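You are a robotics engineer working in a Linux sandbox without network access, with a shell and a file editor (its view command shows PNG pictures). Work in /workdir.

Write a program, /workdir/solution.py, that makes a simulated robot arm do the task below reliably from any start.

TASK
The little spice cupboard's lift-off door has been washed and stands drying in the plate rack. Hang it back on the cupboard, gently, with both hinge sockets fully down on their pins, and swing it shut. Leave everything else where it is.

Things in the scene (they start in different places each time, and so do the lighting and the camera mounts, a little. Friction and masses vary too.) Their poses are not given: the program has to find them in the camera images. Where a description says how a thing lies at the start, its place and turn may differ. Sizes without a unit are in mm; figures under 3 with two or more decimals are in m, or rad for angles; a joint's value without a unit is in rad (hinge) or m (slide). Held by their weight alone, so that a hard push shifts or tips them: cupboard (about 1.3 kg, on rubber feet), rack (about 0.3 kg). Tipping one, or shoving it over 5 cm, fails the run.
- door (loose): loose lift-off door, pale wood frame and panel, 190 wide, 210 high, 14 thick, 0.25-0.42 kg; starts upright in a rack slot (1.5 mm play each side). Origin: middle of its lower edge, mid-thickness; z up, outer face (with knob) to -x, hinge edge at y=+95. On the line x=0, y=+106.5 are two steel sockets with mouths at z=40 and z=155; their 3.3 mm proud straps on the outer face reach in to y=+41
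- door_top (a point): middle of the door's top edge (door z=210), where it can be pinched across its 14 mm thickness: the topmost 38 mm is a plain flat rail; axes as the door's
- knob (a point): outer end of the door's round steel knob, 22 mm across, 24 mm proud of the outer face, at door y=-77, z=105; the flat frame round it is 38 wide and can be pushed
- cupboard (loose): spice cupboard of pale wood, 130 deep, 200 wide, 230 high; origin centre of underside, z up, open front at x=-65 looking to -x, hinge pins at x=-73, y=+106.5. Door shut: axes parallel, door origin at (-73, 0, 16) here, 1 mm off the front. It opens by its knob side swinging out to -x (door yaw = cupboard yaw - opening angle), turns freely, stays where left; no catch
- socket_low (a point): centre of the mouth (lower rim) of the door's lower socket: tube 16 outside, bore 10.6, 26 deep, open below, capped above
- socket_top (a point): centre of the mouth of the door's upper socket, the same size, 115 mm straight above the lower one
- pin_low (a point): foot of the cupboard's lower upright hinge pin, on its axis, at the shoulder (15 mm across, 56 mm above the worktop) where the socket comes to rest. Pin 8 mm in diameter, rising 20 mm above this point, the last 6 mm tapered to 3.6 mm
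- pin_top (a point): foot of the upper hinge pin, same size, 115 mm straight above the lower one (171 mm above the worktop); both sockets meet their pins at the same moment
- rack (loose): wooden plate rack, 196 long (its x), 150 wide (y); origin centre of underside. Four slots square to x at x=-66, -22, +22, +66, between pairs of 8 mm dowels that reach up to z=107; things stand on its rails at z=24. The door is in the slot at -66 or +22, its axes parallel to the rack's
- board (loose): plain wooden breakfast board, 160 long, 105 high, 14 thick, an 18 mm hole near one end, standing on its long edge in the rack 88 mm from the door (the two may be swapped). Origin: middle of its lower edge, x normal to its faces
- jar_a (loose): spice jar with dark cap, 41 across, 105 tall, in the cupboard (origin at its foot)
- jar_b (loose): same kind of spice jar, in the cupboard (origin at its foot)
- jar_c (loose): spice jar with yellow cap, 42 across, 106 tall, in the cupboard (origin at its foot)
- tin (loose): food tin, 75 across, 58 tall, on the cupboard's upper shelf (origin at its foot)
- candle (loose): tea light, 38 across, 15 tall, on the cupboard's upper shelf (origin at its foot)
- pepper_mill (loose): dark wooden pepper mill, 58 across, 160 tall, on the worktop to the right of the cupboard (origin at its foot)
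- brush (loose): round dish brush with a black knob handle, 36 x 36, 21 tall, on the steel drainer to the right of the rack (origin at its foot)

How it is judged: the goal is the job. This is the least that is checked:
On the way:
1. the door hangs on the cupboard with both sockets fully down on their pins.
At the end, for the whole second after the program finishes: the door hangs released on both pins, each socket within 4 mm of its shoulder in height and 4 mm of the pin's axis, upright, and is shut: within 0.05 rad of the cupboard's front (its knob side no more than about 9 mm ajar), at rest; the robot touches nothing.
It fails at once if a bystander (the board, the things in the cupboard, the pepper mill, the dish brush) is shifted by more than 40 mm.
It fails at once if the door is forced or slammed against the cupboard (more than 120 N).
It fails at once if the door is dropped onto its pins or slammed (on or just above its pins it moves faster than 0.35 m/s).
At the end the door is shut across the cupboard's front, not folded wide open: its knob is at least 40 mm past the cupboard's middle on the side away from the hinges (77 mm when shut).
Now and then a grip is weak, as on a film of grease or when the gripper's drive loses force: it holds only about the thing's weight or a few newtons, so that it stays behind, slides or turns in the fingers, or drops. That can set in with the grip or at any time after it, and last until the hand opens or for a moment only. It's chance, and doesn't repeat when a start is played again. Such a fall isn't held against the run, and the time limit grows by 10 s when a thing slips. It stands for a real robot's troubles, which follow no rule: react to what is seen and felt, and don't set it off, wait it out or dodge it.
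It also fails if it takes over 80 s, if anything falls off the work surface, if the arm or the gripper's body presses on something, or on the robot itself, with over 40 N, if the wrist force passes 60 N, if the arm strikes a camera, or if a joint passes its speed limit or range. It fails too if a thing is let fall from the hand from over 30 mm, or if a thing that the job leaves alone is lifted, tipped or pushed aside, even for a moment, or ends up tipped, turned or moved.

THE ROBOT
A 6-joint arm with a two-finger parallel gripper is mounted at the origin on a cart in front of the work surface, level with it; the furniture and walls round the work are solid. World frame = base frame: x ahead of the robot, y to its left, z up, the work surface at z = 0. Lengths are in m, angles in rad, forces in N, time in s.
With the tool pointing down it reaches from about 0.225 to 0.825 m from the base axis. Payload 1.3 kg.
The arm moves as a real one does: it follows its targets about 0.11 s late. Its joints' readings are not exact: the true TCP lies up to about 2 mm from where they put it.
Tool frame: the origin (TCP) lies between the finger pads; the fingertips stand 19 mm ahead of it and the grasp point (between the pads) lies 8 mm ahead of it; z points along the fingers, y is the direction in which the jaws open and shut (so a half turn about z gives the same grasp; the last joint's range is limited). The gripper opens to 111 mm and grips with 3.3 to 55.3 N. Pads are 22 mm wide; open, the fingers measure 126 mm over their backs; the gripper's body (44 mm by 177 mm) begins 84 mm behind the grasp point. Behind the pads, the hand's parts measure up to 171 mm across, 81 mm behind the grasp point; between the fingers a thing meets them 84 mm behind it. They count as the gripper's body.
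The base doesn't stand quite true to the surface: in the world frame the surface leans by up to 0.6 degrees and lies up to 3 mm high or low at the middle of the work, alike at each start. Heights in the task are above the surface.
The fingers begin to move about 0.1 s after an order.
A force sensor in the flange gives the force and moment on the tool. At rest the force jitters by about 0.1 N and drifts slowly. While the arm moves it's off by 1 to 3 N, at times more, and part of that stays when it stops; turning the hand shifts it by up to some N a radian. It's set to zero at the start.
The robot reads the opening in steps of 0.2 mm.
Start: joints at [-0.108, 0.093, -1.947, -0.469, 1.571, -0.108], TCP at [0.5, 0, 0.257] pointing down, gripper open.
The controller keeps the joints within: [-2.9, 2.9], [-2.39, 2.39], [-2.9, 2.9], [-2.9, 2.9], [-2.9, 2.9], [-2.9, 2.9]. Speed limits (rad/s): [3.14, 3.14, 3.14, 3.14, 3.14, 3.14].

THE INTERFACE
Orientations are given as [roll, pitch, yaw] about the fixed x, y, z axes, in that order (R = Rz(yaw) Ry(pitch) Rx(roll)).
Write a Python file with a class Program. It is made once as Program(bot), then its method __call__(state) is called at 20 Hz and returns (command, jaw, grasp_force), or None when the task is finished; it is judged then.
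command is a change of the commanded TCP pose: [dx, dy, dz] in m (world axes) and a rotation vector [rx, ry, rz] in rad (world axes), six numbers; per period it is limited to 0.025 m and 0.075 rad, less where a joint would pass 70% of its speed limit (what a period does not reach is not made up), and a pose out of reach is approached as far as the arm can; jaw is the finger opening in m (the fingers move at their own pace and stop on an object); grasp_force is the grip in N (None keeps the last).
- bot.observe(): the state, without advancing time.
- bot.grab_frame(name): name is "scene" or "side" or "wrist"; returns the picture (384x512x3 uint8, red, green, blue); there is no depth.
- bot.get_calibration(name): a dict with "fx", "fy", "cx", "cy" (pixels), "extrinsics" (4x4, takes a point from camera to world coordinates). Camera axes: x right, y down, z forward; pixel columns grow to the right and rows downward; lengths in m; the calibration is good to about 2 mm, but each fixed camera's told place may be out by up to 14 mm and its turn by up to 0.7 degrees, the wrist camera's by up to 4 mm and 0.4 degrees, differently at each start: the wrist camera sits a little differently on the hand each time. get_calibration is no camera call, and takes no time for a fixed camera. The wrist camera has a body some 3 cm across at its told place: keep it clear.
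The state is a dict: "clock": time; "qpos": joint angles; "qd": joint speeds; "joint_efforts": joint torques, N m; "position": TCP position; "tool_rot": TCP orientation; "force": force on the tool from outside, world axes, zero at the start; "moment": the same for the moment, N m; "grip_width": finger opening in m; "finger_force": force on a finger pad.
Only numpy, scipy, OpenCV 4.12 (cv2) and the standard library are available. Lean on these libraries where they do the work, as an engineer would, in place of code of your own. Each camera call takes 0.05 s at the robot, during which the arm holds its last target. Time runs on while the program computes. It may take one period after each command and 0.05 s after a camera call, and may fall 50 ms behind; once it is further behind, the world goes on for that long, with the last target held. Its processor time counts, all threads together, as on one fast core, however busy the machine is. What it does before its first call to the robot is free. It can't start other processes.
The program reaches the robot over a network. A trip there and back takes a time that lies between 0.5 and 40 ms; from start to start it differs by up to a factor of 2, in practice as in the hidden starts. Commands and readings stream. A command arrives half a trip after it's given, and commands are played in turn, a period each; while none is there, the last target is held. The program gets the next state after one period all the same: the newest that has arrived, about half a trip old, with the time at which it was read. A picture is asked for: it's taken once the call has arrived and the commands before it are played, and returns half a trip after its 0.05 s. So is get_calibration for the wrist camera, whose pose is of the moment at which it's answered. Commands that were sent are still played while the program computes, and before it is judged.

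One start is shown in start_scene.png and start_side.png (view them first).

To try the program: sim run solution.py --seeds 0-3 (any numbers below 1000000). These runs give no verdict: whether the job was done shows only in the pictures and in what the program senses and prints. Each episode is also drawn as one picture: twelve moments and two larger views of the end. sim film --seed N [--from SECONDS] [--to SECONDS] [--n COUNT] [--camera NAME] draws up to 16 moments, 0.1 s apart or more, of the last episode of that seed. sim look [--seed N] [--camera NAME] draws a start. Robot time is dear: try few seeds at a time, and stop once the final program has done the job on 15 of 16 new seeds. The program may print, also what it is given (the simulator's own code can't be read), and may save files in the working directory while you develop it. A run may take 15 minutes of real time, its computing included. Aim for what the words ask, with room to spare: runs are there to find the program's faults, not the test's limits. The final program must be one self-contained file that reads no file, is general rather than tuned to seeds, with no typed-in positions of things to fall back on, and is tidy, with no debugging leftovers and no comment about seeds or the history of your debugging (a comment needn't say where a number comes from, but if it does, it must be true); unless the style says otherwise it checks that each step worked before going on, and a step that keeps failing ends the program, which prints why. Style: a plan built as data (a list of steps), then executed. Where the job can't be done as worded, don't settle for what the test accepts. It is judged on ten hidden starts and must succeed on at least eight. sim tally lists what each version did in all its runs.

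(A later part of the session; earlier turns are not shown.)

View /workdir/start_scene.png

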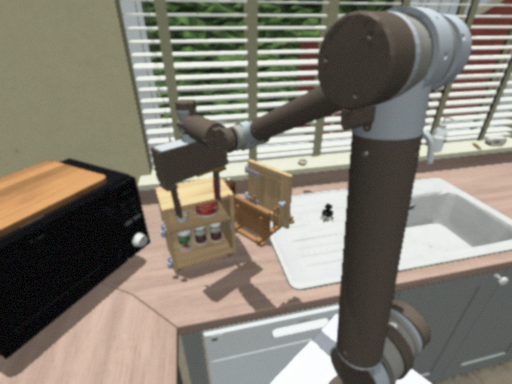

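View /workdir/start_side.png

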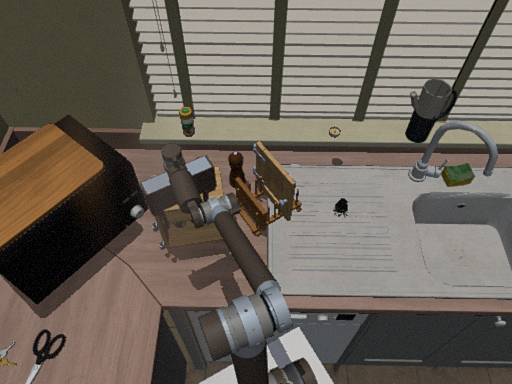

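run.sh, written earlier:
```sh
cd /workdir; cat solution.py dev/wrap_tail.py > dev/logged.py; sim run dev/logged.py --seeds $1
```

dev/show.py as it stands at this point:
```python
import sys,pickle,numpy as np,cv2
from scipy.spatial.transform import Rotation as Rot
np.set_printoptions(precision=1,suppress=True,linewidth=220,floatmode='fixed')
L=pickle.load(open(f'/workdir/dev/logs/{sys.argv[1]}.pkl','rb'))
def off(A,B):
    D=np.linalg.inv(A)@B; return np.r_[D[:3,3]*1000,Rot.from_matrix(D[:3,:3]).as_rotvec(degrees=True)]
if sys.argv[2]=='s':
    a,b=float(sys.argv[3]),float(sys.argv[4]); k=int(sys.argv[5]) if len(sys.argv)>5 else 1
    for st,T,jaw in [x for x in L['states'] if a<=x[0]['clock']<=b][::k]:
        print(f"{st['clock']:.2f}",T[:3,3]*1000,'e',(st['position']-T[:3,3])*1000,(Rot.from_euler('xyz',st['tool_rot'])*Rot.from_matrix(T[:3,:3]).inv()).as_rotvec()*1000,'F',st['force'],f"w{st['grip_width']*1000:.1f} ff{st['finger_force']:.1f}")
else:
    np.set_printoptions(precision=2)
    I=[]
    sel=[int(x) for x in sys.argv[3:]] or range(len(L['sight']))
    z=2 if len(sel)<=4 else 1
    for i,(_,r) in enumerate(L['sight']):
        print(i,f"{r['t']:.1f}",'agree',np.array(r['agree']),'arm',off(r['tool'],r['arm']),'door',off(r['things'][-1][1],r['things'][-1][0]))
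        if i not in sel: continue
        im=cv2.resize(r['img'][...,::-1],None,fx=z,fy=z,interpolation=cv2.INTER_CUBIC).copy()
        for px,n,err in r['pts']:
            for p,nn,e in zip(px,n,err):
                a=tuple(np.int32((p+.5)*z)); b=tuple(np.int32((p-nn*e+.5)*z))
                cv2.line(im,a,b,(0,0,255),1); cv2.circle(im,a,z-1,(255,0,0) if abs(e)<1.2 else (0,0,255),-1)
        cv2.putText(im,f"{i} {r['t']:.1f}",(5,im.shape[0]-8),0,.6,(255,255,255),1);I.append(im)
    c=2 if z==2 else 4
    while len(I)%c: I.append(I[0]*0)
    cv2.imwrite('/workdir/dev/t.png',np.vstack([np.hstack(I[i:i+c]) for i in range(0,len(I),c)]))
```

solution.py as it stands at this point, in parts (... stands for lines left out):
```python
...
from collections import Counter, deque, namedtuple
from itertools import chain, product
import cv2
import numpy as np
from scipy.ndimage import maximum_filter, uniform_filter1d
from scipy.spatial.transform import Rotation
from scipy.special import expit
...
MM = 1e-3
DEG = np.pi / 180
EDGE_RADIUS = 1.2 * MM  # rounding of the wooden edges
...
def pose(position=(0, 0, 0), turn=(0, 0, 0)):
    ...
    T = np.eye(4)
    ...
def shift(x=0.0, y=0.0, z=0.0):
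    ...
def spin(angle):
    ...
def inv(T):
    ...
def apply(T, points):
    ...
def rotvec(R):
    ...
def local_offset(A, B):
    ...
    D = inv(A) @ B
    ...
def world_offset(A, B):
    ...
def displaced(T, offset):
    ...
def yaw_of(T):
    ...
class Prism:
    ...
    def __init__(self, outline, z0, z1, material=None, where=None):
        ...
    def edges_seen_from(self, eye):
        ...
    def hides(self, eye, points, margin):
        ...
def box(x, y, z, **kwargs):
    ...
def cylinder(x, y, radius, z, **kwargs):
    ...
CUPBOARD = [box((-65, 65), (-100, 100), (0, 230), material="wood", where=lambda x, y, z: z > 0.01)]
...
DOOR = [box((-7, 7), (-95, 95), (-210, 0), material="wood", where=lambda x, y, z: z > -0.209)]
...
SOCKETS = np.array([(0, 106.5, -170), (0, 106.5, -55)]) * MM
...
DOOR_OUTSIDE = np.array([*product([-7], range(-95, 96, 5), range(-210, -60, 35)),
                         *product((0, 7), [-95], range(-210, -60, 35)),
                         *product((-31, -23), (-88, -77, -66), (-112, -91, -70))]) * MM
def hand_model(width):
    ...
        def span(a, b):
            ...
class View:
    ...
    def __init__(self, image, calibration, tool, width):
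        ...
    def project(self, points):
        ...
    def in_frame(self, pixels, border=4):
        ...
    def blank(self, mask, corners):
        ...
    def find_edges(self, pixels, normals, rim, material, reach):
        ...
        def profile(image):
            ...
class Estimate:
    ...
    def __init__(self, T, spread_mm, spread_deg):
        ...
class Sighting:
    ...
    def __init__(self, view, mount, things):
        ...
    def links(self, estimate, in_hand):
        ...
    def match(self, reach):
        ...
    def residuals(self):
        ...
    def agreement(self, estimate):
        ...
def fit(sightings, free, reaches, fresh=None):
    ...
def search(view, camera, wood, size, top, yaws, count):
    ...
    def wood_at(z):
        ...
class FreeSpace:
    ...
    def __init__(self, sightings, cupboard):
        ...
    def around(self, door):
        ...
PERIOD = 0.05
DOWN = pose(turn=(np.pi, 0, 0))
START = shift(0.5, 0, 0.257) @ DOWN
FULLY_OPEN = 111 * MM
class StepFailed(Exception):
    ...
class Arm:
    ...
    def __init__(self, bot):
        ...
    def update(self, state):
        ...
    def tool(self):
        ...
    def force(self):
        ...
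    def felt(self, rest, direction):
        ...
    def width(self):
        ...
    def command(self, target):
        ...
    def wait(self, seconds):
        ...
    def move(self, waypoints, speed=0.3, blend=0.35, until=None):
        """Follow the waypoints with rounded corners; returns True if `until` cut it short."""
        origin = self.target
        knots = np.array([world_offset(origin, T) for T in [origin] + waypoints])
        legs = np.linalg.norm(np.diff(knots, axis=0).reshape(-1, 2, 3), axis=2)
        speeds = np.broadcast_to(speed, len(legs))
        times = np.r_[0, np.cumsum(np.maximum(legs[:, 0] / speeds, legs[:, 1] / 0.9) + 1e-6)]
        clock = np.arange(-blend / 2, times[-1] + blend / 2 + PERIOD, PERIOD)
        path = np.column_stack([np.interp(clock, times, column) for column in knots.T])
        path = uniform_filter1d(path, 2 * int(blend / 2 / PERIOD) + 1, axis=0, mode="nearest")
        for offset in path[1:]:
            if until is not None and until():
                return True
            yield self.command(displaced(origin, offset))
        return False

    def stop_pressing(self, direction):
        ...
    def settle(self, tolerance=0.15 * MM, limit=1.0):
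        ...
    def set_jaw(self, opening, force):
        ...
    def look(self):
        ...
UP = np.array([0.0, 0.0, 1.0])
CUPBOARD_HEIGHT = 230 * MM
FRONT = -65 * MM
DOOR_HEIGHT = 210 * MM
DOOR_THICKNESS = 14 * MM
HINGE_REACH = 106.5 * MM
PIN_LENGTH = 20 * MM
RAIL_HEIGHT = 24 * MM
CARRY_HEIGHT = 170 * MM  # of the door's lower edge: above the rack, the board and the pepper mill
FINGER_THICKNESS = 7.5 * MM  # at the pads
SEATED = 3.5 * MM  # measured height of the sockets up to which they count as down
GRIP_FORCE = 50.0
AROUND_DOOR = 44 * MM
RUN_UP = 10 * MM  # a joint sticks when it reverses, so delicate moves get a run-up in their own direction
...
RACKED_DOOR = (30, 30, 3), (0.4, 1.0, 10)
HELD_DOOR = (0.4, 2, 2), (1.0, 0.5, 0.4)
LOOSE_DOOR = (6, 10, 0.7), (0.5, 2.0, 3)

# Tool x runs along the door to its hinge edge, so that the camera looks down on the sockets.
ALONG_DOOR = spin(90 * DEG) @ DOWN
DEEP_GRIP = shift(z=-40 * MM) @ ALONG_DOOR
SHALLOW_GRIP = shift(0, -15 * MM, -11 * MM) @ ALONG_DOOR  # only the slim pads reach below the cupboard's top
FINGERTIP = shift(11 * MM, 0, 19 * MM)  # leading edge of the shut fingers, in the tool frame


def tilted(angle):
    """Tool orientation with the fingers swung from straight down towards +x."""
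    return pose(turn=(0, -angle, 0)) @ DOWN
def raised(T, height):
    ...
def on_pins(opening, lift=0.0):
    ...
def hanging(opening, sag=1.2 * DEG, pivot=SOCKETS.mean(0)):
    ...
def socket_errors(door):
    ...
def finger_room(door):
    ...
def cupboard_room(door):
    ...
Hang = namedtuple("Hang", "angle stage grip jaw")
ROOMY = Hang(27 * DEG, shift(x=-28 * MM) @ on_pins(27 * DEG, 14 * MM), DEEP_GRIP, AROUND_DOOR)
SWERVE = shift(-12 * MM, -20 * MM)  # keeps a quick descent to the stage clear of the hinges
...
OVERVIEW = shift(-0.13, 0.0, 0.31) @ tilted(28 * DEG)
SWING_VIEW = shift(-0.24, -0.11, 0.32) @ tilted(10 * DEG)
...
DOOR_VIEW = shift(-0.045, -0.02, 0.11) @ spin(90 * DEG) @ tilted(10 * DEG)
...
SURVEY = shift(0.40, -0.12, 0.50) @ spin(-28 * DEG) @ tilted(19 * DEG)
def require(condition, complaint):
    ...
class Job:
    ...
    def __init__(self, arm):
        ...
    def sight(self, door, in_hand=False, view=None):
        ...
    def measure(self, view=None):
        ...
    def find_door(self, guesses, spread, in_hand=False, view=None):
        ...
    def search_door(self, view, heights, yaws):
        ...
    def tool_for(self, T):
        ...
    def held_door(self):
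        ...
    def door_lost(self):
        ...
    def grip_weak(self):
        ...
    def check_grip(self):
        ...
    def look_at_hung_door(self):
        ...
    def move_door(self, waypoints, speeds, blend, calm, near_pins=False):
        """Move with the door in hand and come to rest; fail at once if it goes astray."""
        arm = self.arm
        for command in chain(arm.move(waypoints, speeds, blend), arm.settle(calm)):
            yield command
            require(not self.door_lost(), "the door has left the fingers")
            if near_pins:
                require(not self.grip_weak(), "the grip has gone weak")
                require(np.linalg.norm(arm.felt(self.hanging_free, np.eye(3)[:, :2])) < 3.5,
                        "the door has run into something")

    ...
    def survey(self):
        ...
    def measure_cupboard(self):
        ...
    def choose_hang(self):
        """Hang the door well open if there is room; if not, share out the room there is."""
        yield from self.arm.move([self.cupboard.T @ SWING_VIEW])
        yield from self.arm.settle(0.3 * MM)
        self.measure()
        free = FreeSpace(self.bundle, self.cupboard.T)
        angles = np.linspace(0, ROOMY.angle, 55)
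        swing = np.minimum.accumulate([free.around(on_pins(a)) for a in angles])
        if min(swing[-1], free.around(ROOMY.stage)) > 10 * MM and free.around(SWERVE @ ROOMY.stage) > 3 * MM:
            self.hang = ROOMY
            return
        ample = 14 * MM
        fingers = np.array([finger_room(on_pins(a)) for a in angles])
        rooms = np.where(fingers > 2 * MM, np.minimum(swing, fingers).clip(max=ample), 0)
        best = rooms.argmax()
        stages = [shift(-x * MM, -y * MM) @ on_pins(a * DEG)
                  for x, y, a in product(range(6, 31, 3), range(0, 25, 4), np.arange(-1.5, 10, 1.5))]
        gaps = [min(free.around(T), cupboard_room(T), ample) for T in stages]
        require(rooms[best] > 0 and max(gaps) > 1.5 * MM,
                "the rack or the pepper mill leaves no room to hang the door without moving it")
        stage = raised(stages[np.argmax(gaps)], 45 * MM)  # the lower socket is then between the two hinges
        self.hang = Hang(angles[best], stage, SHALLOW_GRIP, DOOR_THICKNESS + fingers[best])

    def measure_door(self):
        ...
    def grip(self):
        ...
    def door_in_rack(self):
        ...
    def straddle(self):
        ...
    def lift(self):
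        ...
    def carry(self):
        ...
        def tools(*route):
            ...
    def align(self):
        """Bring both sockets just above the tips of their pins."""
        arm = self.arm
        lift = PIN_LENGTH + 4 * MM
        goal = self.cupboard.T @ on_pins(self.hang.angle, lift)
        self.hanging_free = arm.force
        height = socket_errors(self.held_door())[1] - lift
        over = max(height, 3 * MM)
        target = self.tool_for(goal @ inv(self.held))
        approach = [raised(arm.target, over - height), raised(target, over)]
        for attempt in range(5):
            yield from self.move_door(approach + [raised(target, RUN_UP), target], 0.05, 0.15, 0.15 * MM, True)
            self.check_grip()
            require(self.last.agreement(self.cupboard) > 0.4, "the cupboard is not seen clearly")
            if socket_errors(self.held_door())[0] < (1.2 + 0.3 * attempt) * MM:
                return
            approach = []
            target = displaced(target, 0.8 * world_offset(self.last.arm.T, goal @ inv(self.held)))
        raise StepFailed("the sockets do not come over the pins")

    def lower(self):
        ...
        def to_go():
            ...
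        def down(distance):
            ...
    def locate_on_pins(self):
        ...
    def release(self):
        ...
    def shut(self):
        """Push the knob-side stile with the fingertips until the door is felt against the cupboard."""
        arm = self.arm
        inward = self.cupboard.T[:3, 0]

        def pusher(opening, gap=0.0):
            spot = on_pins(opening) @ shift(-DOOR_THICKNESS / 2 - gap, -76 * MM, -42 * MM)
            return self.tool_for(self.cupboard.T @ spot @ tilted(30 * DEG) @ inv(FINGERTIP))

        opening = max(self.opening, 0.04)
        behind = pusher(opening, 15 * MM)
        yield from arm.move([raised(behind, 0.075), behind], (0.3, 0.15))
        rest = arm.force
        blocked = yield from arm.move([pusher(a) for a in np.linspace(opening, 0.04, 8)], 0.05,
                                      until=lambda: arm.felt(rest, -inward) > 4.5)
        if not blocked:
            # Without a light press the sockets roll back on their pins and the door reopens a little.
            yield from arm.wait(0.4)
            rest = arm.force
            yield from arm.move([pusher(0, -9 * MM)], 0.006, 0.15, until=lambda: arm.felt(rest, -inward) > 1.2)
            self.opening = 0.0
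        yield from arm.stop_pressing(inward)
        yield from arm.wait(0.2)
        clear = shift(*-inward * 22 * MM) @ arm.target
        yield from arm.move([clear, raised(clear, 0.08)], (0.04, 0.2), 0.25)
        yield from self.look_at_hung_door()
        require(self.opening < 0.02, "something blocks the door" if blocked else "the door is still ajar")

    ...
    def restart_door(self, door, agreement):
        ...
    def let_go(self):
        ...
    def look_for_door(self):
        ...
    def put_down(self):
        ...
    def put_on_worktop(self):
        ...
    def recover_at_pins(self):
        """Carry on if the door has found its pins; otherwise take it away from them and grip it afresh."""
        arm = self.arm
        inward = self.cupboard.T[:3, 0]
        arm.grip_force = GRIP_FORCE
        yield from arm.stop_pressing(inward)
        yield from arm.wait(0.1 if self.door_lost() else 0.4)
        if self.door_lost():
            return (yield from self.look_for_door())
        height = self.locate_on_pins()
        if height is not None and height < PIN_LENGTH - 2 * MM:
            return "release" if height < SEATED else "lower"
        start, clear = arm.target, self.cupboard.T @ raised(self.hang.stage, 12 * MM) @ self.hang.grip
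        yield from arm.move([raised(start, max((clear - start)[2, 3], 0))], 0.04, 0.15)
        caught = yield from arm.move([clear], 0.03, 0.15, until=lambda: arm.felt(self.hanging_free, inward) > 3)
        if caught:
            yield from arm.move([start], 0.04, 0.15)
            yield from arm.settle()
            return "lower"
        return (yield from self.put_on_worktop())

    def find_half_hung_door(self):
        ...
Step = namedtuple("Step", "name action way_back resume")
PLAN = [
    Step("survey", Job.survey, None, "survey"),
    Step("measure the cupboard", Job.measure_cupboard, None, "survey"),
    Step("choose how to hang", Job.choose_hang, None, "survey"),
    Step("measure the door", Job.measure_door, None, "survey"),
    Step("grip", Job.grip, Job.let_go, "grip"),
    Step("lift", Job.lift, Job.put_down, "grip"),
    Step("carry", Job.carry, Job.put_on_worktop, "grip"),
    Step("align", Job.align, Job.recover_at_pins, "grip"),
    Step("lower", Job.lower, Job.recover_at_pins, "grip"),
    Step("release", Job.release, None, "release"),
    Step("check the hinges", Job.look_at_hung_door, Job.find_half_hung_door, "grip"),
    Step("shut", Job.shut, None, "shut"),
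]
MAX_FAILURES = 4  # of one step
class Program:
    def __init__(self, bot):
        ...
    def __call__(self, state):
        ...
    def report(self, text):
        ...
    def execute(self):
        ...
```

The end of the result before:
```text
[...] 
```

```bash
cd /workdir && python3 - <<'E'
s=open('solution.py').read()
def rep(a,b,n=1):
    global s
    assert s.count(a)==n,(a,s.count(a))
    s=s.replace(a,b)
rep('''        times = np.r_[0, np.cumsum(np.maximum(legs[:, 0] / speeds, legs[:, 1] / 0.9) + 1e-6)]
''','''        turn_rates = np.minimum(speeds / 0.12, 0.9)
        times = np.r_[0, np.cumsum(np.maximum(legs[:, 0] / speeds, legs[:, 1] / turn_rates) + 1e-6)]
''')
rep('''arm.felt(self.hanging_free, np.eye(3)[:, :2])) < 3.5,
                        "the door has run into something")''','''arm.felt(self.hanging_free, np.eye(3))) < 4, "the door has run into something")''')
rep("45 * MM)  # the lower socket is then between the two hinges","50 * MM)  # the lower socket is then between the two hinges")
rep('''        approach = [raised(arm.target, over - height), raised(target, over)]
''','''        approach = [raised(arm.target, over - height), raised(target, over)]
        if self.hang is not ROOMY:
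            # Close along the front, an overshoot would land the door's corner on the lower hinge.
            yield from self.move_door(approach, 0.02, 0.35, 0.15 * MM, True)
            approach = []
''')
rep('''        yield from arm.stop_pressing(inward)
        yield from arm.wait(0.1 if''','''        yield from arm.stop_pressing(inward)
        yield from arm.stop_pressing(-UP)
        yield from arm.wait(0.1 if''')
open('solution.py','w').write(s)
E
awk 'length>120{print FNR": "$0}' solution.py; sh dev/run.sh 2022,2054,2100,2014
```

```text
seed 2022: ran (62.43 s, 2.67 s of it while the program computed)
  peaks (forces smoothed over 0.04 s; joint_speed as a share of its limit): {'wrist_N': 11.12, 'joint_speed': 0.35}
  printed:
     22.4 s  'align' failed: the door has run into something
     33.6 s  'lift' failed: the grip has gone weak
     61.0 s  done: the door hangs on its pins, -0.004 rad from shut
    survey@0.0 cupboard@2.0 hang@4.5 door@6.1 grip@7.5 lift@12.1 carry@13.1 align@19.8 grip@29.3 lift@32.7 grip@36.5 lift@39.9 carry@40.8 align@42.5 lower@47.1 release@49.8 hinges@51.3 shut@53.9
    sockets 19.8:(30.9,50.5) 22.9:(6.3,34.5) 40.8:(34.1,-0.3) 42.5:(29.4,54.3) 45.8:(1.3,23.9) 47.1:(0.6,24.1) 49.8:(1.9,-3.4) 53.9:(1.6,-1.1) 61.0:(1.5,-0.4) W 4.112795183321529
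    agree 96/96 96/99 96/99 93/97 91/97 94/98 92/98 89/100 91/98 94/100 100/75 92/96 76/14 77/11 93/84 96/86 96/99 95/98 96/92 78/90 78/89 96/92 96/92 95/93 83/87 81/90 82/90 92/97 100/89 97/90 92/94 88/99 90/98
    log /workdir/dev/logs/7466531.pkl end 60.95
seed 2054: ran (47.08 s, 2.0 s of it while the program computed)
  peaks (forces smoothed over 0.04 s; joint_speed as a share of its limit): {'wrist_N': 4.67, 'joint_speed': 0.35}
  printed:
     13.6 s  'lift' failed: the door has slipped in the fingers
     45.7 s  done: the door hangs on its pins, -0.002 rad from shut
    survey@0.0 cupboard@2.0 hang@4.6 door@6.3 grip@8.0 lift@12.6 grip@16.4 lift@20.8 carry@21.8 align@29.0 lower@32.0 release@34.5 hinges@35.9 shut@38.8
    sockets 29.0:(24.3,49.4) 32.0:(0.2,25.5) 34.5:(0.6,-1.1) 38.8:(1.5,-0.8) 45.7:(1.5,-0.4) W 3.3440461961697947
    agree 99/99 99/99 99/99 99/100 96/99 96/99 97/100 65/98 74/98 100/91 96/100 97/100 97/98 51/99 55/100 100/100 100/95 100/93 97/98 97/98 100/98 100/97
    log /workdir/dev/logs/7444254.pkl end 45.6
seed 2100: ran (47.18 s, 1.97 s of it while the program computed)
  peaks (forces smoothed over 0.04 s; joint_speed as a share of its limit): {'wrist_N': 4.8, 'joint_speed': 0.34}
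  printed:
     14.1 s  'lift' failed: the grip has gone weak
     45.8 s  done: the door hangs on its pins, -0.006 rad from shut
    survey@0.0 cupboard@2.0 hang@4.8 door@6.7 grip@8.6 lift@13.2 grip@16.8 lift@21.2 carry@22.2 align@29.3 lower@32.0 release@34.5 hinges@36.0 shut@38.9
    sockets 29.3:(21.2,49.4) 32.0:(0.4,25.7) 34.5:(0.7,-1.1) 38.9:(1.7,-0.3) 45.8:(1.7,0.9) W 3.7017548442402575
    agree 99/99 99/99 99/99 99/97 96/100 97/98 100/99 100/99 98/98 98/99 98/99 98/99 100/99 96/97 97/96 100/86 100/98 100/94 100/100 99/99 99/100
    log /workdir/dev/logs/7464617.pkl end 45.6917
seed 2014: ran (37.03 s, 1.7 s of it while the program computed)
  peaks (forces smoothed over 0.04 s; joint_speed as a share of its limit): {'wrist_N': 5.13, 'joint_speed': 0.32}
  printed:
     35.6 s  done: the door hangs on its pins, -0.003 rad from shut
    survey@0.0 cupboard@2.0 hang@4.8 door@6.6 grip@8.1 lift@12.6 carry@13.6 align@20.0 lower@22.6 release@24.7 hinges@26.2 shut@28.8
    sockets 20.0:(24.1,49.4) 22.6:(0.2,25.8) 24.7:(1.4,-1.6) 28.8:(1.5,-1.0) 35.6:(1.4,-0.4) W 3.7099332630592703
    agree 97/97 97/97 97/97 97/95 97/98 98/90 96/93 100/95 100/98 93/98 98/93 100/98 100/94 100/97 99/97 98/97
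    log /workdir/dev/logs/7435728.pkl end 35.55
seed 2014 drawn, picture: /workdir/pics/film_62_2014.png
seed 2022 drawn, picture: /workdir/pics/film_62_2022.png
seed 2054 drawn, picture: /workdir/pics/film_62_2054.png
seed 2100 drawn, picture: /workdir/pics/film_62_2100.png
4 run
```

```bash
cd /workdir && cat > dev/corner.py <<'E'
import pickle,sys,numpy as np
sys.path.insert(0,'/workdir')
from solution import *
np.set_printoptions(precision=1,suppress=True,linewidth=200)
L=pickle.load(open(f'dev/logs/{sys.argv[1]}.pkl','rb')); t0,t1=map(float,sys.argv[2:4])
r=[r for _,r in L['sight'] if r['t']<=t0+.1][-1]; C=r['things'][0][0]; H=r['things'][1][0]
corr=world_offset(r['tool'],r['arm']); ref=None
for st,T,j in L['states'][::int(sys.argv[4])]:
    if t0<=st['clock']<=t1:
        tool=pose(st['position'],Rotation.from_euler('xyz',st['tool_rot']).as_rotvec())
        D=inv(C)@displaced(tool,corr)@H; G=inv(C)@displaced(T,corr)@H
        F,M=np.array(st['force']),np.array(st['moment'])
        if ref is None: ref=F,M
        R=C[:3,:3].T
        print('%.2f'%st['clock'],'corner',apply(D,(.007,.095,-.21))*1000,'cmd',apply(G,(.007,.095,-.21))*1000,'sock',apply(D,SOCKETS[0])*1000,'F',R@(F-ref[0]),'M',R@(M-ref[1])*100)
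E
python3 dev/corner.py 7466531 19.8 22.8 1;echo; python3 dev/corner.py 7466531 42.5 47.2 2; python3 dev/show.py 7444254 v 8 9 | sed -n 8,22p;  python3 dev/show.py 7444254 s 12 13.6 2
```

```text
19.92 corner [-94.   82.8  66.5] cmd [-94.   83.   65.9] sock [-101.3   94.2  106.5] F [0. 0. 0.] M [0. 0. 0.]
19.97 corner [-94.   82.8  66.6] cmd [-93.6  83.2  65.9] sock [-101.3   94.2  106.5] F [0.2 0.1 0.1] M [-0.  -0.4 -0.2]
20.02 corner [-93.9  82.8  66.6] cmd [-93.1  83.5  65.9] sock [-101.1   94.2  106.6] F [0.2 0.1 0.5] M [ 0.2 -0.4  0.5]
20.07 corner [-93.7  82.8  66.6] cmd [-92.5  83.8  65.9] sock [-100.9   94.2  106.6] F [ 0.2 -0.   0.3] M [0.7 0.  0.7]
20.12 corner [-93.4  82.7  66.5] cmd [-91.7  84.2  65.9] sock [-100.6   94.2  106.5] F [0. 0. 0.] M [ 1.1 -1.   0.6]
20.17 corner [-92.9  82.7  66.6] cmd [-90.8  84.7  65.9] sock [-100.1   94.2  106.5] F [ 0.1 -0.2  0.2] M [ 1.8 -1.5  1.4]
20.22 corner [-92.3  82.7  66.6] cmd [-89.8  85.2  66. ] sock [-99.4  94.3 106.6] F [0.2 0.  0.1] M [ 1.  -1.1 -0.9]
20.27 corner [-91.5  82.7  66.5] cmd [-88.8  85.6  66. ] sock [-98.5  94.3 106.4] F [0.2 0.1 0.3] M [-0.1  0.8  0.9]
20.32 corner [-90.9  82.7  66. ] cmd [-87.8  86.1  66. ] sock [-97.8  94.3 105.9] F [ 0.2 -0.   0.2] M [-1.1 -0.9  0.8]
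20.37 corner [-90.3  82.9  65.5] cmd [-86.9  86.6  66. ] sock [-97.1  94.7 105.4] F [ 0.2 -0.6  0.1] M [-2.2 -0.3  2.2]
20.42 corner [-89.5  83.5  65.4] cmd [-85.9  87.   66.1] sock [-96.1  95.3 105.4] F [ 0.2 -0.7 -0.2] M [-1.3 -0.9  1. ]
20.47 corner [-88.7  84.3  65.3] cmd [-84.9  87.5  66.1] sock [-95.3  96.1 105.3] F [ 0.2 -0.5  0.1] M [-1.1 -2.7  0.8]
20.52 corner [-88.   85.2  65.2] cmd [-83.9  87.9  66.1] sock [-94.4  97.  105.2] F [ 0.3 -0.1  0.7] M [ 1.5 -2.1  2.4]
20.57 corner [-87.4  85.9  65. ] cmd [-82.9  88.4  66.1] sock [-93.7  97.8 105. ] F [0.3 0.  0.6] M [ 0.5 -0.4  1.2]
20.62 corner [-86.6  86.5  64.9] cmd [-81.9  88.8  66.2] sock [-92.8  98.5 104.9] F [-0.   0.   0.3] M [ 1.7 -1.3  1.6]
20.67 corner [-85.9  87.2  64.7] cmd [-80.9  89.2  66.2] sock [-92.   99.2 104.7] F [ 0.2 -0.6  0.4] M [-1.7 -1.4  2.2]
20.72 corner [-85.2  87.8  64.5] cmd [-80.   89.6  66.2] sock [-91.2  99.8 104.6] F [ 0.2 -0.1  0.1] M [ 0.9 -0.6  0.5]
20.77 corner [-84.4  88.3  64.4] cmd [-79.   90.1  66.3] sock [-90.3 100.4 104.4] F [ 0.3  0.3 -0. ] M [ 0.4 -2.4  0.8]
20.82 corner [-83.7  88.8  64.2] cmd [-78.   90.5  66.3] sock [-89.5 100.9 104.2] F [0.3 0.  0.1] M [ 2.9 -2.3  2.4]
20.87 corner [-82.9  89.2  64.1] cmd [-77.   90.8  66.3] sock [-88.6 101.4 104.1] F [ 0.3 -0.1 -0. ] M [ 1.7 -1.6  1.2]
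20.92 corner [-82.   89.7  64. ] cmd [-76.   91.2  66.3] sock [-87.6 101.9 104. ] F [ 0.2 -0.4 -0.2] M [1.5 1.6 3.2]
20.97 corner [-80.6  90.1  64.4] cmd [-75.1  91.6  66.4] sock [-86.1 102.4 104.4] F [ 1.1 -0.1  0.3] M [1.5 0.5 1.4]
21.02 corner [-79.   90.5  65.1] cmd [-74.1  92.   66.4] sock [-84.5 102.8 105.1] F [0.4 0.4 0.2] M [1.4 1.3 2.2]
21.07 corner [-77.3  91.   65.7] cmd [-73.1  92.3  66.4] sock [-82.8 103.4 105.7] F [0.7 0.2 0. ] M [ 2.2 -2.8  1.5]
21.12 corner [-76.   91.4  66.2] cmd [-72.1  92.7  66.4] sock [-81.4 103.8 106.2] F [ 0.6 -0.   0.3] M [ 3.4 -1.5  3.7]
21.17 corner [-74.9  91.8  66.3] cmd [-71.2  93.   66.5] sock [-80.2 104.2 106.3] F [0.8 0.4 0.1] M [ 0.9 -1.6  1. ]
21.22 corner [-73.9  92.2  66.4] cmd [-70.4  93.3  66.5] sock [-79.  104.6 106.4] F [0.8 0.1 0.1] M [ 2.8 -0.2  2.6]
21.27 corner [-72.9  92.6  66.5] cmd [-69.8  93.5  66.5] sock [-77.9 105.1 106.5] F [ 0.3  0.  -0.1] M [ 2.  -1.1  3. ]
21.32 corner [-71.9  92.9  66.6] cmd [-69.3  93.7  66.5] sock [-76.8 105.4 106.6] F [ 0.3  0.1 -0.2] M [1.2 0.2 0.8]
21.37 corner [-71.   93.3  66.7] cmd [-68.9  93.8  66.5] sock [-75.9 105.9 106.7] F [ 0.4 -0.   0.4] M [2.9 0.  3.1]
21.42 corner [-70.3  93.6  66.8] cmd [-68.7  93.9  66.5] sock [-75.1 106.1 106.8] F [0.4 0.2 0.2] M [ 2.1 -1.3  0.5]
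21.47 corner [-69.7  93.7  66.9] cmd [-68.6  93.9  66.5] sock [-74.5 106.3 106.9] F [ 0.3  0.1 -0.1] M [2.8 0.2 2.8]
21.52 corner [-69.3  93.8  66.9] cmd [-68.6  93.9  66.5] sock [-74.  106.4 106.9] F [ 0.5  0.2 -0.2] M [ 2.6 -1.4  2.1]
21.57 corner [-69.   93.9  66.9] cmd [-68.6  93.9  66.5] sock [-73.7 106.5 106.9] F [ 0.3  0.  -0.1] M [ 3.7 -0.2  1.5]
21.62 corner [-68.8  94.   67. ] cmd [-68.6  93.9  66.5] sock [-73.5 106.6 107. ] F [0.5 0.3 0.1] M [2.1 0.2 0. ]
21.67 corner [-68.7  93.9  67. ] cmd [-68.6  93.9  66.5] sock [-73.4 106.6 107. ] F [ 0.6  0.2 -0.1] M [3.2 0.  1.4]
21.72 corner [-68.7  93.9  67. ] cmd [-68.6  93.9  66.5] sock [-73.4 106.6 107. ] F [ 0.6  0.3 -0.3] M [ 2.  -0.7  2.7]
21.77 corner [-68.7  93.9  67. ] cmd [-68.6  93.9  66.5] sock [-73.4 106.5 107. ] F [0.6 0.1 0. ] M [2.7 0.7 1.3]
21.82 corner [-68.7  94.   67. ] cmd [-68.6  93.9  66.1] sock [-73.4 106.6 107. ] F [ 0.4  0.1 -0.1] M [2.  0.6 1.9]
21.87 corner [-68.7  93.9  67. ] cmd [-68.6  93.9  64.9] sock [-73.3 106.6 107. ] F [0.4 0.1 0.2] M [ 1.6  2.3 -0. ]
21.92 corner [-68.6  93.9  67. ] cmd [-68.6  93.9  62.8] sock [-73.3 106.6 107. ] F [0.2 0.1 0.1] M [1.4 3.3 1.7]
21.97 corner [-68.4  94.   67.1] cmd [-68.6  93.9  60.3] sock [-73.2 106.6 107.1] F [-0.   0.1  0.3] M [ 0.4 14.6  7.7]
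22.02 corner [-67.8  94.2  66.8] cmd [-68.5  93.9  57.8] sock [-72.6 106.8 106.8] F [-0.9  0.2  1. ] M [-2.1 45.5 14.7]
22.07 corner [-67.2  94.6  66.1] cmd [-68.5  93.9  55.3] sock [-72.1 107.2 106.1] F [-1.6  0.2  0.9] M [-5.3 80.2 23.5]
22.12 corner [-66.8  95.3  64.8] cmd [-68.5  93.9  52.8] sock [-71.7 107.9 104.8] F [-2.6 -0.5  1.5] M [ -7.8 102.3  31.3]
22.17 corner [-67.   96.6  62.2] cmd [-68.4  93.9  50.3] sock [-71.9 109.1 102.2] F [-1.8 -0.1  1.2] M [-2.5 86.5 27.4]
22.22 corner [-67.4  96.6  58.7] cmd [-68.4  93.9  47.8] sock [-72.3 109.3  98.6] F [-1.6 -0.9  0.6] M [-30.7  68.   18.9]
22.27 corner [-67.6  96.7  55.8] cmd [-68.4  93.9  45.3] sock [-72.5 109.4  95.7] F [-1.5 -0.5  0.8] M [-33.5  61.3  15.8]
22.32 corner [-67.1  96.4  53.9] cmd [-68.4  93.9  42.8] sock [-72.1 109.1  93.8] F [-2.4 -1.8  4.8] M [-18.4  95.4  27.7]
22.37 corner [-65.9  96.3  53.8] cmd [-68.4  93.9  42.8] sock [-71.  108.7  93.8] F [-4.1 -1.7  8. ] M [ -2.8 157.2  48.7]
22.42 corner [-64.7  95.5  53. ] cmd [-68.5  93.9  51.8] sock [-69.8 107.8  93. ] F [-5.1 -4.1 10.2] M [  0.6 194.3  62.5]
22.47 corner [-64.   96.1  52.7] cmd [-68.5  93.9  51.8] sock [-69.3 108.4  92.7] F [-6.2 -3.9 13.3] M [ -3.8 211.5  70.1]
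22.52 corner [-64.2  96.4  52.9] cmd [-68.5  93.9  51.8] sock [-69.4 108.7  92.9] F [-6.  -3.4 12.5] M [ -4.9 203.9  68.1]
22.57 corner [-65.1  96.6  52.9] cmd [-68.5  93.9  51.8] sock [-70.2 108.7  92.9] F [-5.2 -4.1 12. ] M [ -0.1 177.6  61.2]
22.62 corner [-65.7  96.8  52.9] cmd [-68.5  93.9  51.8] sock [-70.6 109.   93. ] F [-4.5 -3.3 11.7] M [  0.2 159.2  52.5]
22.67 corner [-65.9  96.9  53. ] cmd [-68.5  93.9  51.8] sock [-70.9 109.   93.1] F [-4.4 -3.1 11.3] M [  2.6 149.4  52.4]
22.72 corner [-66.   96.9  53. ] cmd [-68.5  93.9  51.8] sock [-70.9 109.1  93.1] F [-4.1 -3.  11.2] M [  1.9 146.5  50.7]
22.77 corner [-66.1  96.9  53. ] cmd [-68.5  93.9  51.8] sock [-71.  109.1  93.1] F [-4.1 -2.8 11.4] M [  1.8 142.7  48.7]

42.63 corner [-92.   82.8  69.7] cmd [-92.7  82.8  66.3] sock [-99.5  94.1 109.7] F [0. 0. 0.] M [0. 0. 0.]
42.73 corner [-92.4  82.7  68.5] cmd [-91.9  83.3  66.5] sock [-99.8  94.1 108.5] F [ 0.1 -1.  -0.1] M [-2.3 -2.7  0.4]
42.83 corner [-92.1  82.7  67.7] cmd [-90.5  84.   66.7] sock [-99.4  94.1 107.7] F [-0.1 -0.5 -0.5] M [ 1.5 -3.5  0. ]
42.93 corner [-91.   82.6  67.3] cmd [-88.7  85.   67. ] sock [-98.2  94.1 107.2] F [-0.3 -0.7 -0.9] M [-1.4 -4.7  1.3]
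43.03 corner [-89.5  82.6  67. ] cmd [-86.9  86.   67.3] sock [-96.4  94.2 106.9] F [-0.2 -0.1 -0.4] M [ 0.8 -3.7  0.8]
43.13 corner [-87.7  82.7  66.7] cmd [-85.   86.9  67.6] sock [-94.5  94.4 106.7] F [ 0.  -0.5 -0.2] M [-0.9 -3.8  1. ]
43.23 corner [-86.3  83.8  66.5] cmd [-83.1  87.8  67.9] sock [-92.8  95.6 106.5] F [-0.1 -0.7 -0.2] M [-0.7 -4.6  0. ]
43.33 corner [-85.1  85.7  66.4] cmd [-81.3  88.7  68.2] sock [-91.4  97.6 106.4] F [ 0.5 -0.9 -0.5] M [ 0.  -9.6  1.5]
43.43 corner [-84.6  87.2  65.8] cmd [-79.4  89.6  68.5] sock [-90.6  99.2 105.8] F [ 0.  -0.8 -0.2] M [-0.3 -5.2  0.4]
43.53 corner [-82.6  88.6  66.5] cmd [-77.6  90.4  68.8] sock [-88.4 100.7 106.5] F [ 0.3 -0.1 -0.6] M [ 0.8 -2.8  2.1]
43.63 corner [-79.5  89.8  68.2] cmd [-75.7  91.2  69.1] sock [-85.3 102.  108.2] F [ 0.5 -0.1 -0.4] M [ 2.3 -6.3  0.1]
43.73 corner [-77.5  90.7  68.9] cmd [-73.9  91.9  69.4] sock [-83.  103.  108.9] F [-0.1 -0.4 -1. ] M [ 0.6 -3.3 -0.7]
43.83 corner [-75.4  91.6  69.7] cmd [-72.1  92.7  69.7] sock [-80.8 103.9 109.7] F [-0.2 -0.5 -0.9] M [ 1.7 -3.9  1.8]
43.93 corner [-73.2  92.3  70.2] cmd [-70.5  93.3  70. ] sock [-78.4 104.8 110.2] F [ 0.1 -0.8 -0.2] M [ 0.1 -6.8  2. ]
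44.03 corner [-71.8  92.9  69.9] cmd [-69.4  93.7  70.2] sock [-76.7 105.4 109.9] F [ 0.7 -0.4 -0.8] M [ 0.9 -5.8  1.3]
44.13 corner [-70.3  93.5  70.2] cmd [-68.8  93.9  70.3] sock [-75.1 106.1 110.2] F [ 0.5 -0.5 -1.1] M [ 1.  -3.1  0.7]
44.23 corner [-69.2  93.8  70.6] cmd [-68.7  93.9  70.3] sock [-74.  106.4 110.6] F [ 0.1 -0.3 -1. ] M [ 1.4 -3.7  1.4]
44.33 corner [-68.9  93.9  70.6] cmd [-68.7  93.9  70.3] sock [-73.6 106.6 110.6] F [-0.1 -0.4 -0.9] M [ 0.7 -2.8  1.9]
44.43 corner [-68.8  93.9  70.6] cmd [-68.7  93.9  70.3] sock [-73.5 106.5 110.6] F [ 0.  -0.4 -0.8] M [ 1.  -4.6  1.1]
44.53 corner [-68.7  93.9  70.7] cmd [-68.7  93.9  69.9] sock [-73.4 106.5 110.7] F [ 0.1 -0.2 -0.7] M [ 1.2 -2.3  2.1]
44.63 corner [-68.8  93.9  70.6] cmd [-68.7  93.9  66.5] sock [-73.4 106.5 110.6] F [ 0.1 -0.4 -0.8] M [ 1.2 -3.2  0.8]
44.73 corner [-68.4  94.1  70.4] cmd [-68.6  93.9  61.5] sock [-73.1 106.7 110.4] F [-0.2 -0.3 -0.4] M [3.2 2.3 0.6]
44.83 corner [-67.3  94.9  69. ] cmd [-68.5  93.9  56.5] sock [-72.4 107.4 109. ] F [-1.3 -1.   0.6] M [-2.1 48.1 15.8]
44.93 corner [-67.8  95.6  62.8] cmd [-68.5  93.9  51.5] sock [-72.7 108.1 102.8] F [-1.3 -0.1 -0.4] M [ 3.2 20.9  6. ]
45.03 corner [-67.9  95.9  57. ] cmd [-68.4  93.9  46.5] sock [-72.8 108.4  97. ] F [-0.6  0.1  0.2] M [ 7.4 14.5  8.5]
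45.13 corner [-68.   94.9  51.1] cmd [-68.3  93.9  41.9] sock [-72.8 107.5  91.1] F [-0.  -0.2 -0.4] M [-2.1  8.1  5.5]
45.23 corner [-68.2  95.   45.8] cmd [-68.3  93.9  40. ] sock [-72.9 107.6  85.8] F [ 0.   0.3 -0.1] M [0.2 2.8 1.8]
45.33 corner [-68.7  94.9  41.7] cmd [-68.3  93.9  40. ] sock [-73.4 107.5  81.7] F [ 0.1 -0.  -1.1] M [ 0.8 -2.4  1.2]
45.43 corner [-68.6  94.8  40.7] cmd [-68.3  93.9  40. ] sock [-73.3 107.5  80.7] F [ 0.2 -0.5 -0.3] M [ 0.5 -3.2  3.5]
45.53 corner [-68.2  94.9  41. ] cmd [-68.3  93.9  40. ] sock [-72.9 107.5  81. ] F [ 0.1 -0.4 -0.2] M [-0.6  0.8  2. ]
45.63 corner [-68.2  94.9  40.9] cmd [-68.3  93.9  40. ] sock [-73.  107.5  80.9] F [ 0.1 -0.4 -0.1] M [ 0.4 -0.6  2.7]
45.86 corner [-68.6  94.9  40.5] cmd [-68.4  93.8  41.7] sock [-73.3 107.5  80.5] F [ 0.3 -0.2 -0.5] M [ 1.7 -4.3  0.8]
45.96 corner [-68.5  94.9  40.6] cmd [-68.6  93.5  46.4] sock [-73.3 107.5  80.6] F [ 0.1 -0.2 -0.1] M [ 2.9 -3.8 -0. ]
46.06 corner [-70.4  94.3  39.8] cmd [-68.7  93.2  48. ] sock [-74.9 107.   79.9] F [ 0.3  0.  -0. ] M [ 8.  -6.9  1.1]
46.16 corner [-74.5  92.4  37.2] cmd [-68.6  93.2  43.7] sock [-78.5 105.1  77.3] F [ 0.1  0.1 -1.1] M [1.8 6.3 0.6]
46.26 corner [-72.6  92.7  39.2] cmd [-68.6  93.2  40.5] sock [-76.7 105.3  79.3] F [0.5 0.2 0.5] M [ 5.1 -9.5  0.1]
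46.36 corner [-70.7  92.8  39.5] cmd [-68.6  93.2  40.1] sock [-75.  105.4  79.5] F [-0.4 -0.2 -0.9] M [0.6 5.5 3. ]
46.46 corner [-67.8  93.2  41.6] cmd [-68.6  93.2  40.1] sock [-72.4 105.7  81.6] F [-1.2 -0.4  0.4] M [-1.9 28.3  6.9]
46.56 corner [-67.6  93.4  41.5] cmd [-68.6  93.2  40.1] sock [-72.3 106.   81.5] F [-0.3 -0.2 -0.2] M [-3.3 31.1 13.1]
46.66 corner [-67.7  93.6  41.2] cmd [-68.6  93.2  40.1] sock [-72.4 106.1  81.2] F [-0.5 -0.1 -0.7] M [ 4.7 27.2 10.4]
46.76 corner [-67.7  93.7  41. ] cmd [-68.6  93.2  40.1] sock [-72.4 106.2  81. ] F [-0.3  0.1 -0.5] M [ 3.  21.7  8.9]
46.86 corner [-67.9  93.6  41. ] cmd [-68.6  93.2  40.1] sock [-72.6 106.1  81.1] F [-0.2  0.2 -0.5] M [ 4.5 11.   6.5]
46.96 corner [-67.9  93.5  41.1] cmd [-68.6  93.2  40.1] sock [-72.7 106.   81.1] F [-0.5 -0.  -0.5] M [ 3.3 10.6  5. ]
47.19 corner [-68.1  93.4  41. ] cmd [-68.6  93.2  39.2] sock [-72.8 105.9  81.1] F [-0.  -0.1 -0.5] M [2.8 6.7 3.4]
7 11.6 agree [0.65 0.98 0.75] arm [ 0.02  0.27  0.12 -0.01  0.04  0.01] door [-0.21  0.26  0.12 -0.10 -0.01  0.01]
8 12.6 agree [0.75 0.99 0.05] arm [ 0.07  0.26 -0.00 -0.01  0.00  0.00] door [-0.03  0.19 -0.97 -0.45  0.09 -0.04]
9 13.6 agree [1.00 0.92 0.05] arm [ 0.15  0.35 -0.43  0.02  0.00  0.01] door [-0.02 -1.64 -3.73 -3.69 -0.07  0.30]
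10 16.4 agree [0.97 1.00 0.75] arm [ 0.08  0.70  0.36 -0.00 -0.01  0.03] door [-0.26 -3.55 -0.13 -0.12 -0.14 -0.22]
11 16.4 agree [0.97 1.00 0.75] arm [ 0.05  0.19  0.18  0.02 -0.02  0.01] door [-0.51  0.04 -0.09 -0.08  0.03  0.01]
12 17.6 agree [0.97 0.99 0.75] arm [ 0.03  0.13  0.06  0.03 -0.02  0.01] door [-0.60  0.11 -0.17 -0.18  0.04  0.01]
13 19.8 agree [0.51 0.99 0.75] arm [-0.15 -0.05  0.29 -0.01 -0.00 -0.00] door [ 0.12  0.22  0.29 -0.00  0.07  0.04]
14 20.8 agree [0.56 1.00 0.05] arm [-0.11 -0.05  0.00  0.00 -0.01 -0.01] door [ 0.04  0.07 -0.33 -0.28  0.08 -0.04]
15 21.8 agree [1.00 1.00 0.05] arm [-0.06 -0.09 -0.49  0.05 -0.01 -0.01] door [ 0.02  0.05 -0.09 -0.05  0.02 -0.02]
16 26.1 agree [1.00 0.96 0.05] arm [ 2.10  0.47 -0.29 -0.03  0.06 -0.12] door [ 0.19 -0.12 -0.55 -0.02  0.16  0.08]
17 29.0 agree [1.00 0.93 0.05] arm [ 2.60  0.38  0.52 -0.02  0.02 -0.10] door [ 0.03  0.19 -0.30 -0.04 -0.09 -0.04]
18 32.0 agree [0.98 0.98 0.05] arm [ 2.69  0.07 -0.63 -0.01  0.03 -0.08] door [ 0.01 -0.01 -0.16 -0.10  0.00 -0.03]
19 34.5 agree [0.98 0.98 0.05] arm [ 2.48 -0.14 -0.73 -0.02 -0.01 -0.06] door [ 0.09 -0.78 -1.64  0.29  0.11  0.15]
20 38.8 agree [1.00 0.98 0.00] arm [ 0.55 -1.15 -0.51  0.06  0.02 -0.11] door [ 0.07 -0.34 -0.80  0.01 -0.01  0.10]
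21 45.7 agree [1.00 0.97 0.00] arm [ 0.51 -1.23 -0.48  0.04  0.01 -0.09] door [ 0.45 -0.29 -0.38  0.01  0.25  0.11]
12.04 [ 446.9 -348.5  221.7] e [0.2 0.3 1.4] [-1.0 -1.4  0.0] F [-0.6 -0.5 -0.6] w44.0 ff0.0
12.14 [ 446.9 -348.5  221.7] e [0.2 0.3 1.4] [-0.9 -1.3  0.0] F [-0.8 -0.6 -0.7] w44.0 ff0.0
12.24 [ 446.9 -348.5  221.7] e [0.1 0.3 1.3] [-0.9 -1.2 -0.0] F [-0.8 -0.7 -0.8] w42.2 ff0.0
12.34 [ 446.9 -348.5  221.7] e [0.2 0.3 1.4] [-0.9 -1.3  0.0] F [-0.7 -0.5 -0.9] w29.3 ff0.0
12.44 [ 446.9 -348.5  221.7] e [0.1 0.2 1.3] [-1.5 -0.7 -0.1] F [-0.5 -0.6 -0.8] w13.9 ff9.9
12.54 [ 446.9 -348.5  222.0] e [-0.0  0.0  1.1] [-1.6 -0.7 -0.5] F [-0.7 -0.5 -0.8] w13.7 ff50.0
12.73 [ 446.9 -348.5  224.4] e [-0.1 -0.0 -1.3] [-2.0 -0.4 -1.0] F [-0.8 -1.0 -1.0] w13.7 ff50.0
12.83 [ 447.0 -348.6  229.2] e [-0.3  0.1 -6.1] [-0.1  1.6 -0.7] F [-0.5 -1.1 -2.1] w13.7 ff50.0
12.93 [ 447.0 -348.6  235.2] e [ -0.8   0.6 -12.0] [ 4.6  6.5 -3.9] F [-0.4 -1.1 -3.0] w13.7 ff50.0
13.03 [ 447.0 -348.7  239.6] e [ -1.6   1.1 -13.5] [ 7.8 10.9 -2.5] F [-0.7 -0.6 -5.1] w13.7 ff50.0
13.13 [ 447.0 -348.7  241.6] e [-0.5  0.3 -7.4] [ 3.4  5.2 -1.5] F [-1.2 -1.3 -3.9] w13.7 ff50.0
13.23 [ 447.0 -348.7  241.7] e [-0.1  0.1 -2.3] [ 1.1  2.4 -0.9] F [-0.7 -1.4 -4.0] w13.7 ff50.0
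13.33 [ 447.0 -348.7  241.7] e [-0.2  0.1 -0.7] [ 0.8  2.0 -0.6] F [-1.0 -0.8 -3.9] w13.7 ff50.0
13.43 [ 447.0 -348.7  241.7] e [-0.3  0.2 -0.4] [ 0.8  2.0 -0.4] F [-1.2 -0.9 -3.9] w13.7 ff50.0
```

```bash
cd /workdir && python3 - <<'E'
s=open('solution.py').read()
def rep(a,b,n=1):
    global s
    assert s.count(a)==n,(a,s.count(a))
    s=s.replace(a,b)
rep("50 * MM)  # the lower socket is then between the two hinges","34 * MM)  # sockets above the pins, door's foot below the shoulder")
rep("shift(0, -15 * MM, -11 * MM)","shift(0, -15 * MM, -14 * MM)")
rep("# Close along the front, an overshoot would land the door's corner on the lower hinge.","# There is no room to overshoot.")
open('solution.py','w').write(s)
E
awk 'length>120{print FNR": "$0}' solution.py; sh dev/run.sh 2022,2054,2035,2115
```

```text
seed 2022: ran (47.83 s, 2.13 s of it while the program computed)
  peaks (forces smoothed over 0.04 s; joint_speed as a share of its limit): {'wrist_N': 5.28, 'joint_speed': 0.35}
  printed:
     13.2 s  'lift' failed: the door has slipped in the fingers
     46.4 s  done: the door hangs on its pins, 0.000 rad from shut
    survey@0.0 cupboard@2.0 hang@4.5 door@6.1 grip@7.5 lift@12.2 grip@16.1 lift@20.3 carry@21.3 align@28.4 lower@32.9 release@35.3 hinges@36.9 shut@39.4
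    sockets 28.4:(30.6,33.7) 31.4:(2.0,25.0) 32.9:(1.1,24.0) 35.3:(1.8,-2.5) 39.4:(1.7,-0.9) 46.4:(1.6,-0.3) W 3.7716237933745256
    agree 96/96 96/99 96/99 93/97 92/97 95/99 93/96 91/98 91/97 91/100 93/97 95/97 96/100 89/100 91/100 92/99 100/74 93/96 100/90 97/89 82/95 83/98 96/98
    log /workdir/dev/logs/7573035.pkl end 46.35
seed 2054: ran (39.82 s, 1.75 s of it while the program computed)
  peaks (forces smoothed over 0.04 s; joint_speed as a share of its limit): {'wrist_N': 4.7, 'joint_speed': 0.35}
  printed:
     38.4 s  done: the door hangs on its pins, -0.003 rad from shut
    survey@0.0 cupboard@2.0 hang@4.6 door@6.3 grip@8.0 lift@12.5 carry@13.5 align@21.0 lower@25.1 release@27.5 hinges@29.0 shut@31.6
    sockets 21.0:(22.1,34.2) 23.8:(1.2,24.5) 25.1:(0.9,24.9) 27.5:(1.3,-1.5) 31.6:(1.5,-0.9) 38.4:(1.4,-0.3) W 3.548598043308703
    agree 99/99 99/99 99/99 99/98 95/99 96/99 96/99 66/98 65/97 100/98 100/95 100/96 100/98 100/98 97/98 100/98 99/96
    log /workdir/dev/logs/7559836.pkl end 38.3417
seed 2035: ran (35.42 s, 1.59 s of it while the program computed)
  peaks (forces smoothed over 0.04 s; joint_speed as a share of its limit): {'wrist_N': 4.98, 'joint_speed': 0.43}
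  printed:
     34.0 s  done: the door hangs on its pins, -0.003 rad from shut
    survey@0.0 cupboard@2.0 hang@4.9 door@6.7 grip@8.6 lift@13.3 carry@14.2 align@17.6 lower@19.7 release@21.7 hinges@23.4 shut@25.6
    sockets 17.6:(27.6,12.9) 19.7:(0.3,25.9) 21.7:(2.3,0.7) 25.6:(1.5,-0.1) 34.0:(1.4,0.1) W 3.1069714725936706
    agree 98/98 99/93 99/93 97/97 95/99 99/91 65/98 0/95 0/97 0/96 93/88 96/85 97/83 100/84 97/83 95/49 100/88 100/99
    log /workdir/dev/logs/7559437.pkl end 33.925
seed 2115: ran (56.89 s, 4.32 s of it while the program computed)
  peaks (forces smoothed over 0.04 s; joint_speed as a share of its limit): {'wrist_N': 4.86, 'joint_speed': 0.39}
  printed:
      6.7 s  'choose how to hang' failed: the rack or the pepper mill leaves no room to hang the door without moving it
     13.0 s  'choose how to hang' failed: the rack or the pepper mill leaves no room to hang the door without moving it
     19.1 s  'choose how to hang' failed: the rack or the pepper mill leaves no room to hang the door without moving it
     55.5 s  done: the door hangs on its pins, -0.006 rad from shut
    survey@0.0 cupboard@2.0 hang@4.8 survey@6.7 cupboard@8.3 hang@11.0 survey@13.0 cupboard@15.1 hang@17.5 survey@19.1 cupboard@20.8 hang@23.6 door@25.5 grip@27.1 lift@31.8 carry@32.8 align@39.5 lower@42.0 release@44.6 hinges@45.9 shut@48.6
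    sockets 39.5:(18.2,35.2) 42.0:(0.6,24.3) 44.6:(0.6,-0.9) 48.6:(1.4,-0.1) 55.5:(1.4,0.2) W 3.2708296600954183
    agree 99/99 99/93 99/93 99/96 95/100 99/99 99/86 99/86 99/95 95/100 98/98 98/99 98/99 99/87 95/99 99/99 99/88 99/88 99/95 95/99 96/97 94/98 89/96 89/97 91/88 100/77 100/91 100/87 95/98 99/99 100/100
    log /workdir/dev/logs/7580701.pkl end 55.3917
seed 2022 drawn, picture: /workdir/pics/film_66_2022.png
seed 2035 drawn, picture: /workdir/pics/film_66_2035.png
seed 2054 drawn, picture: /workdir/pics/film_66_2054.png
seed 2115 drawn, picture: /workdir/pics/film_66_2115.png
4 run
```

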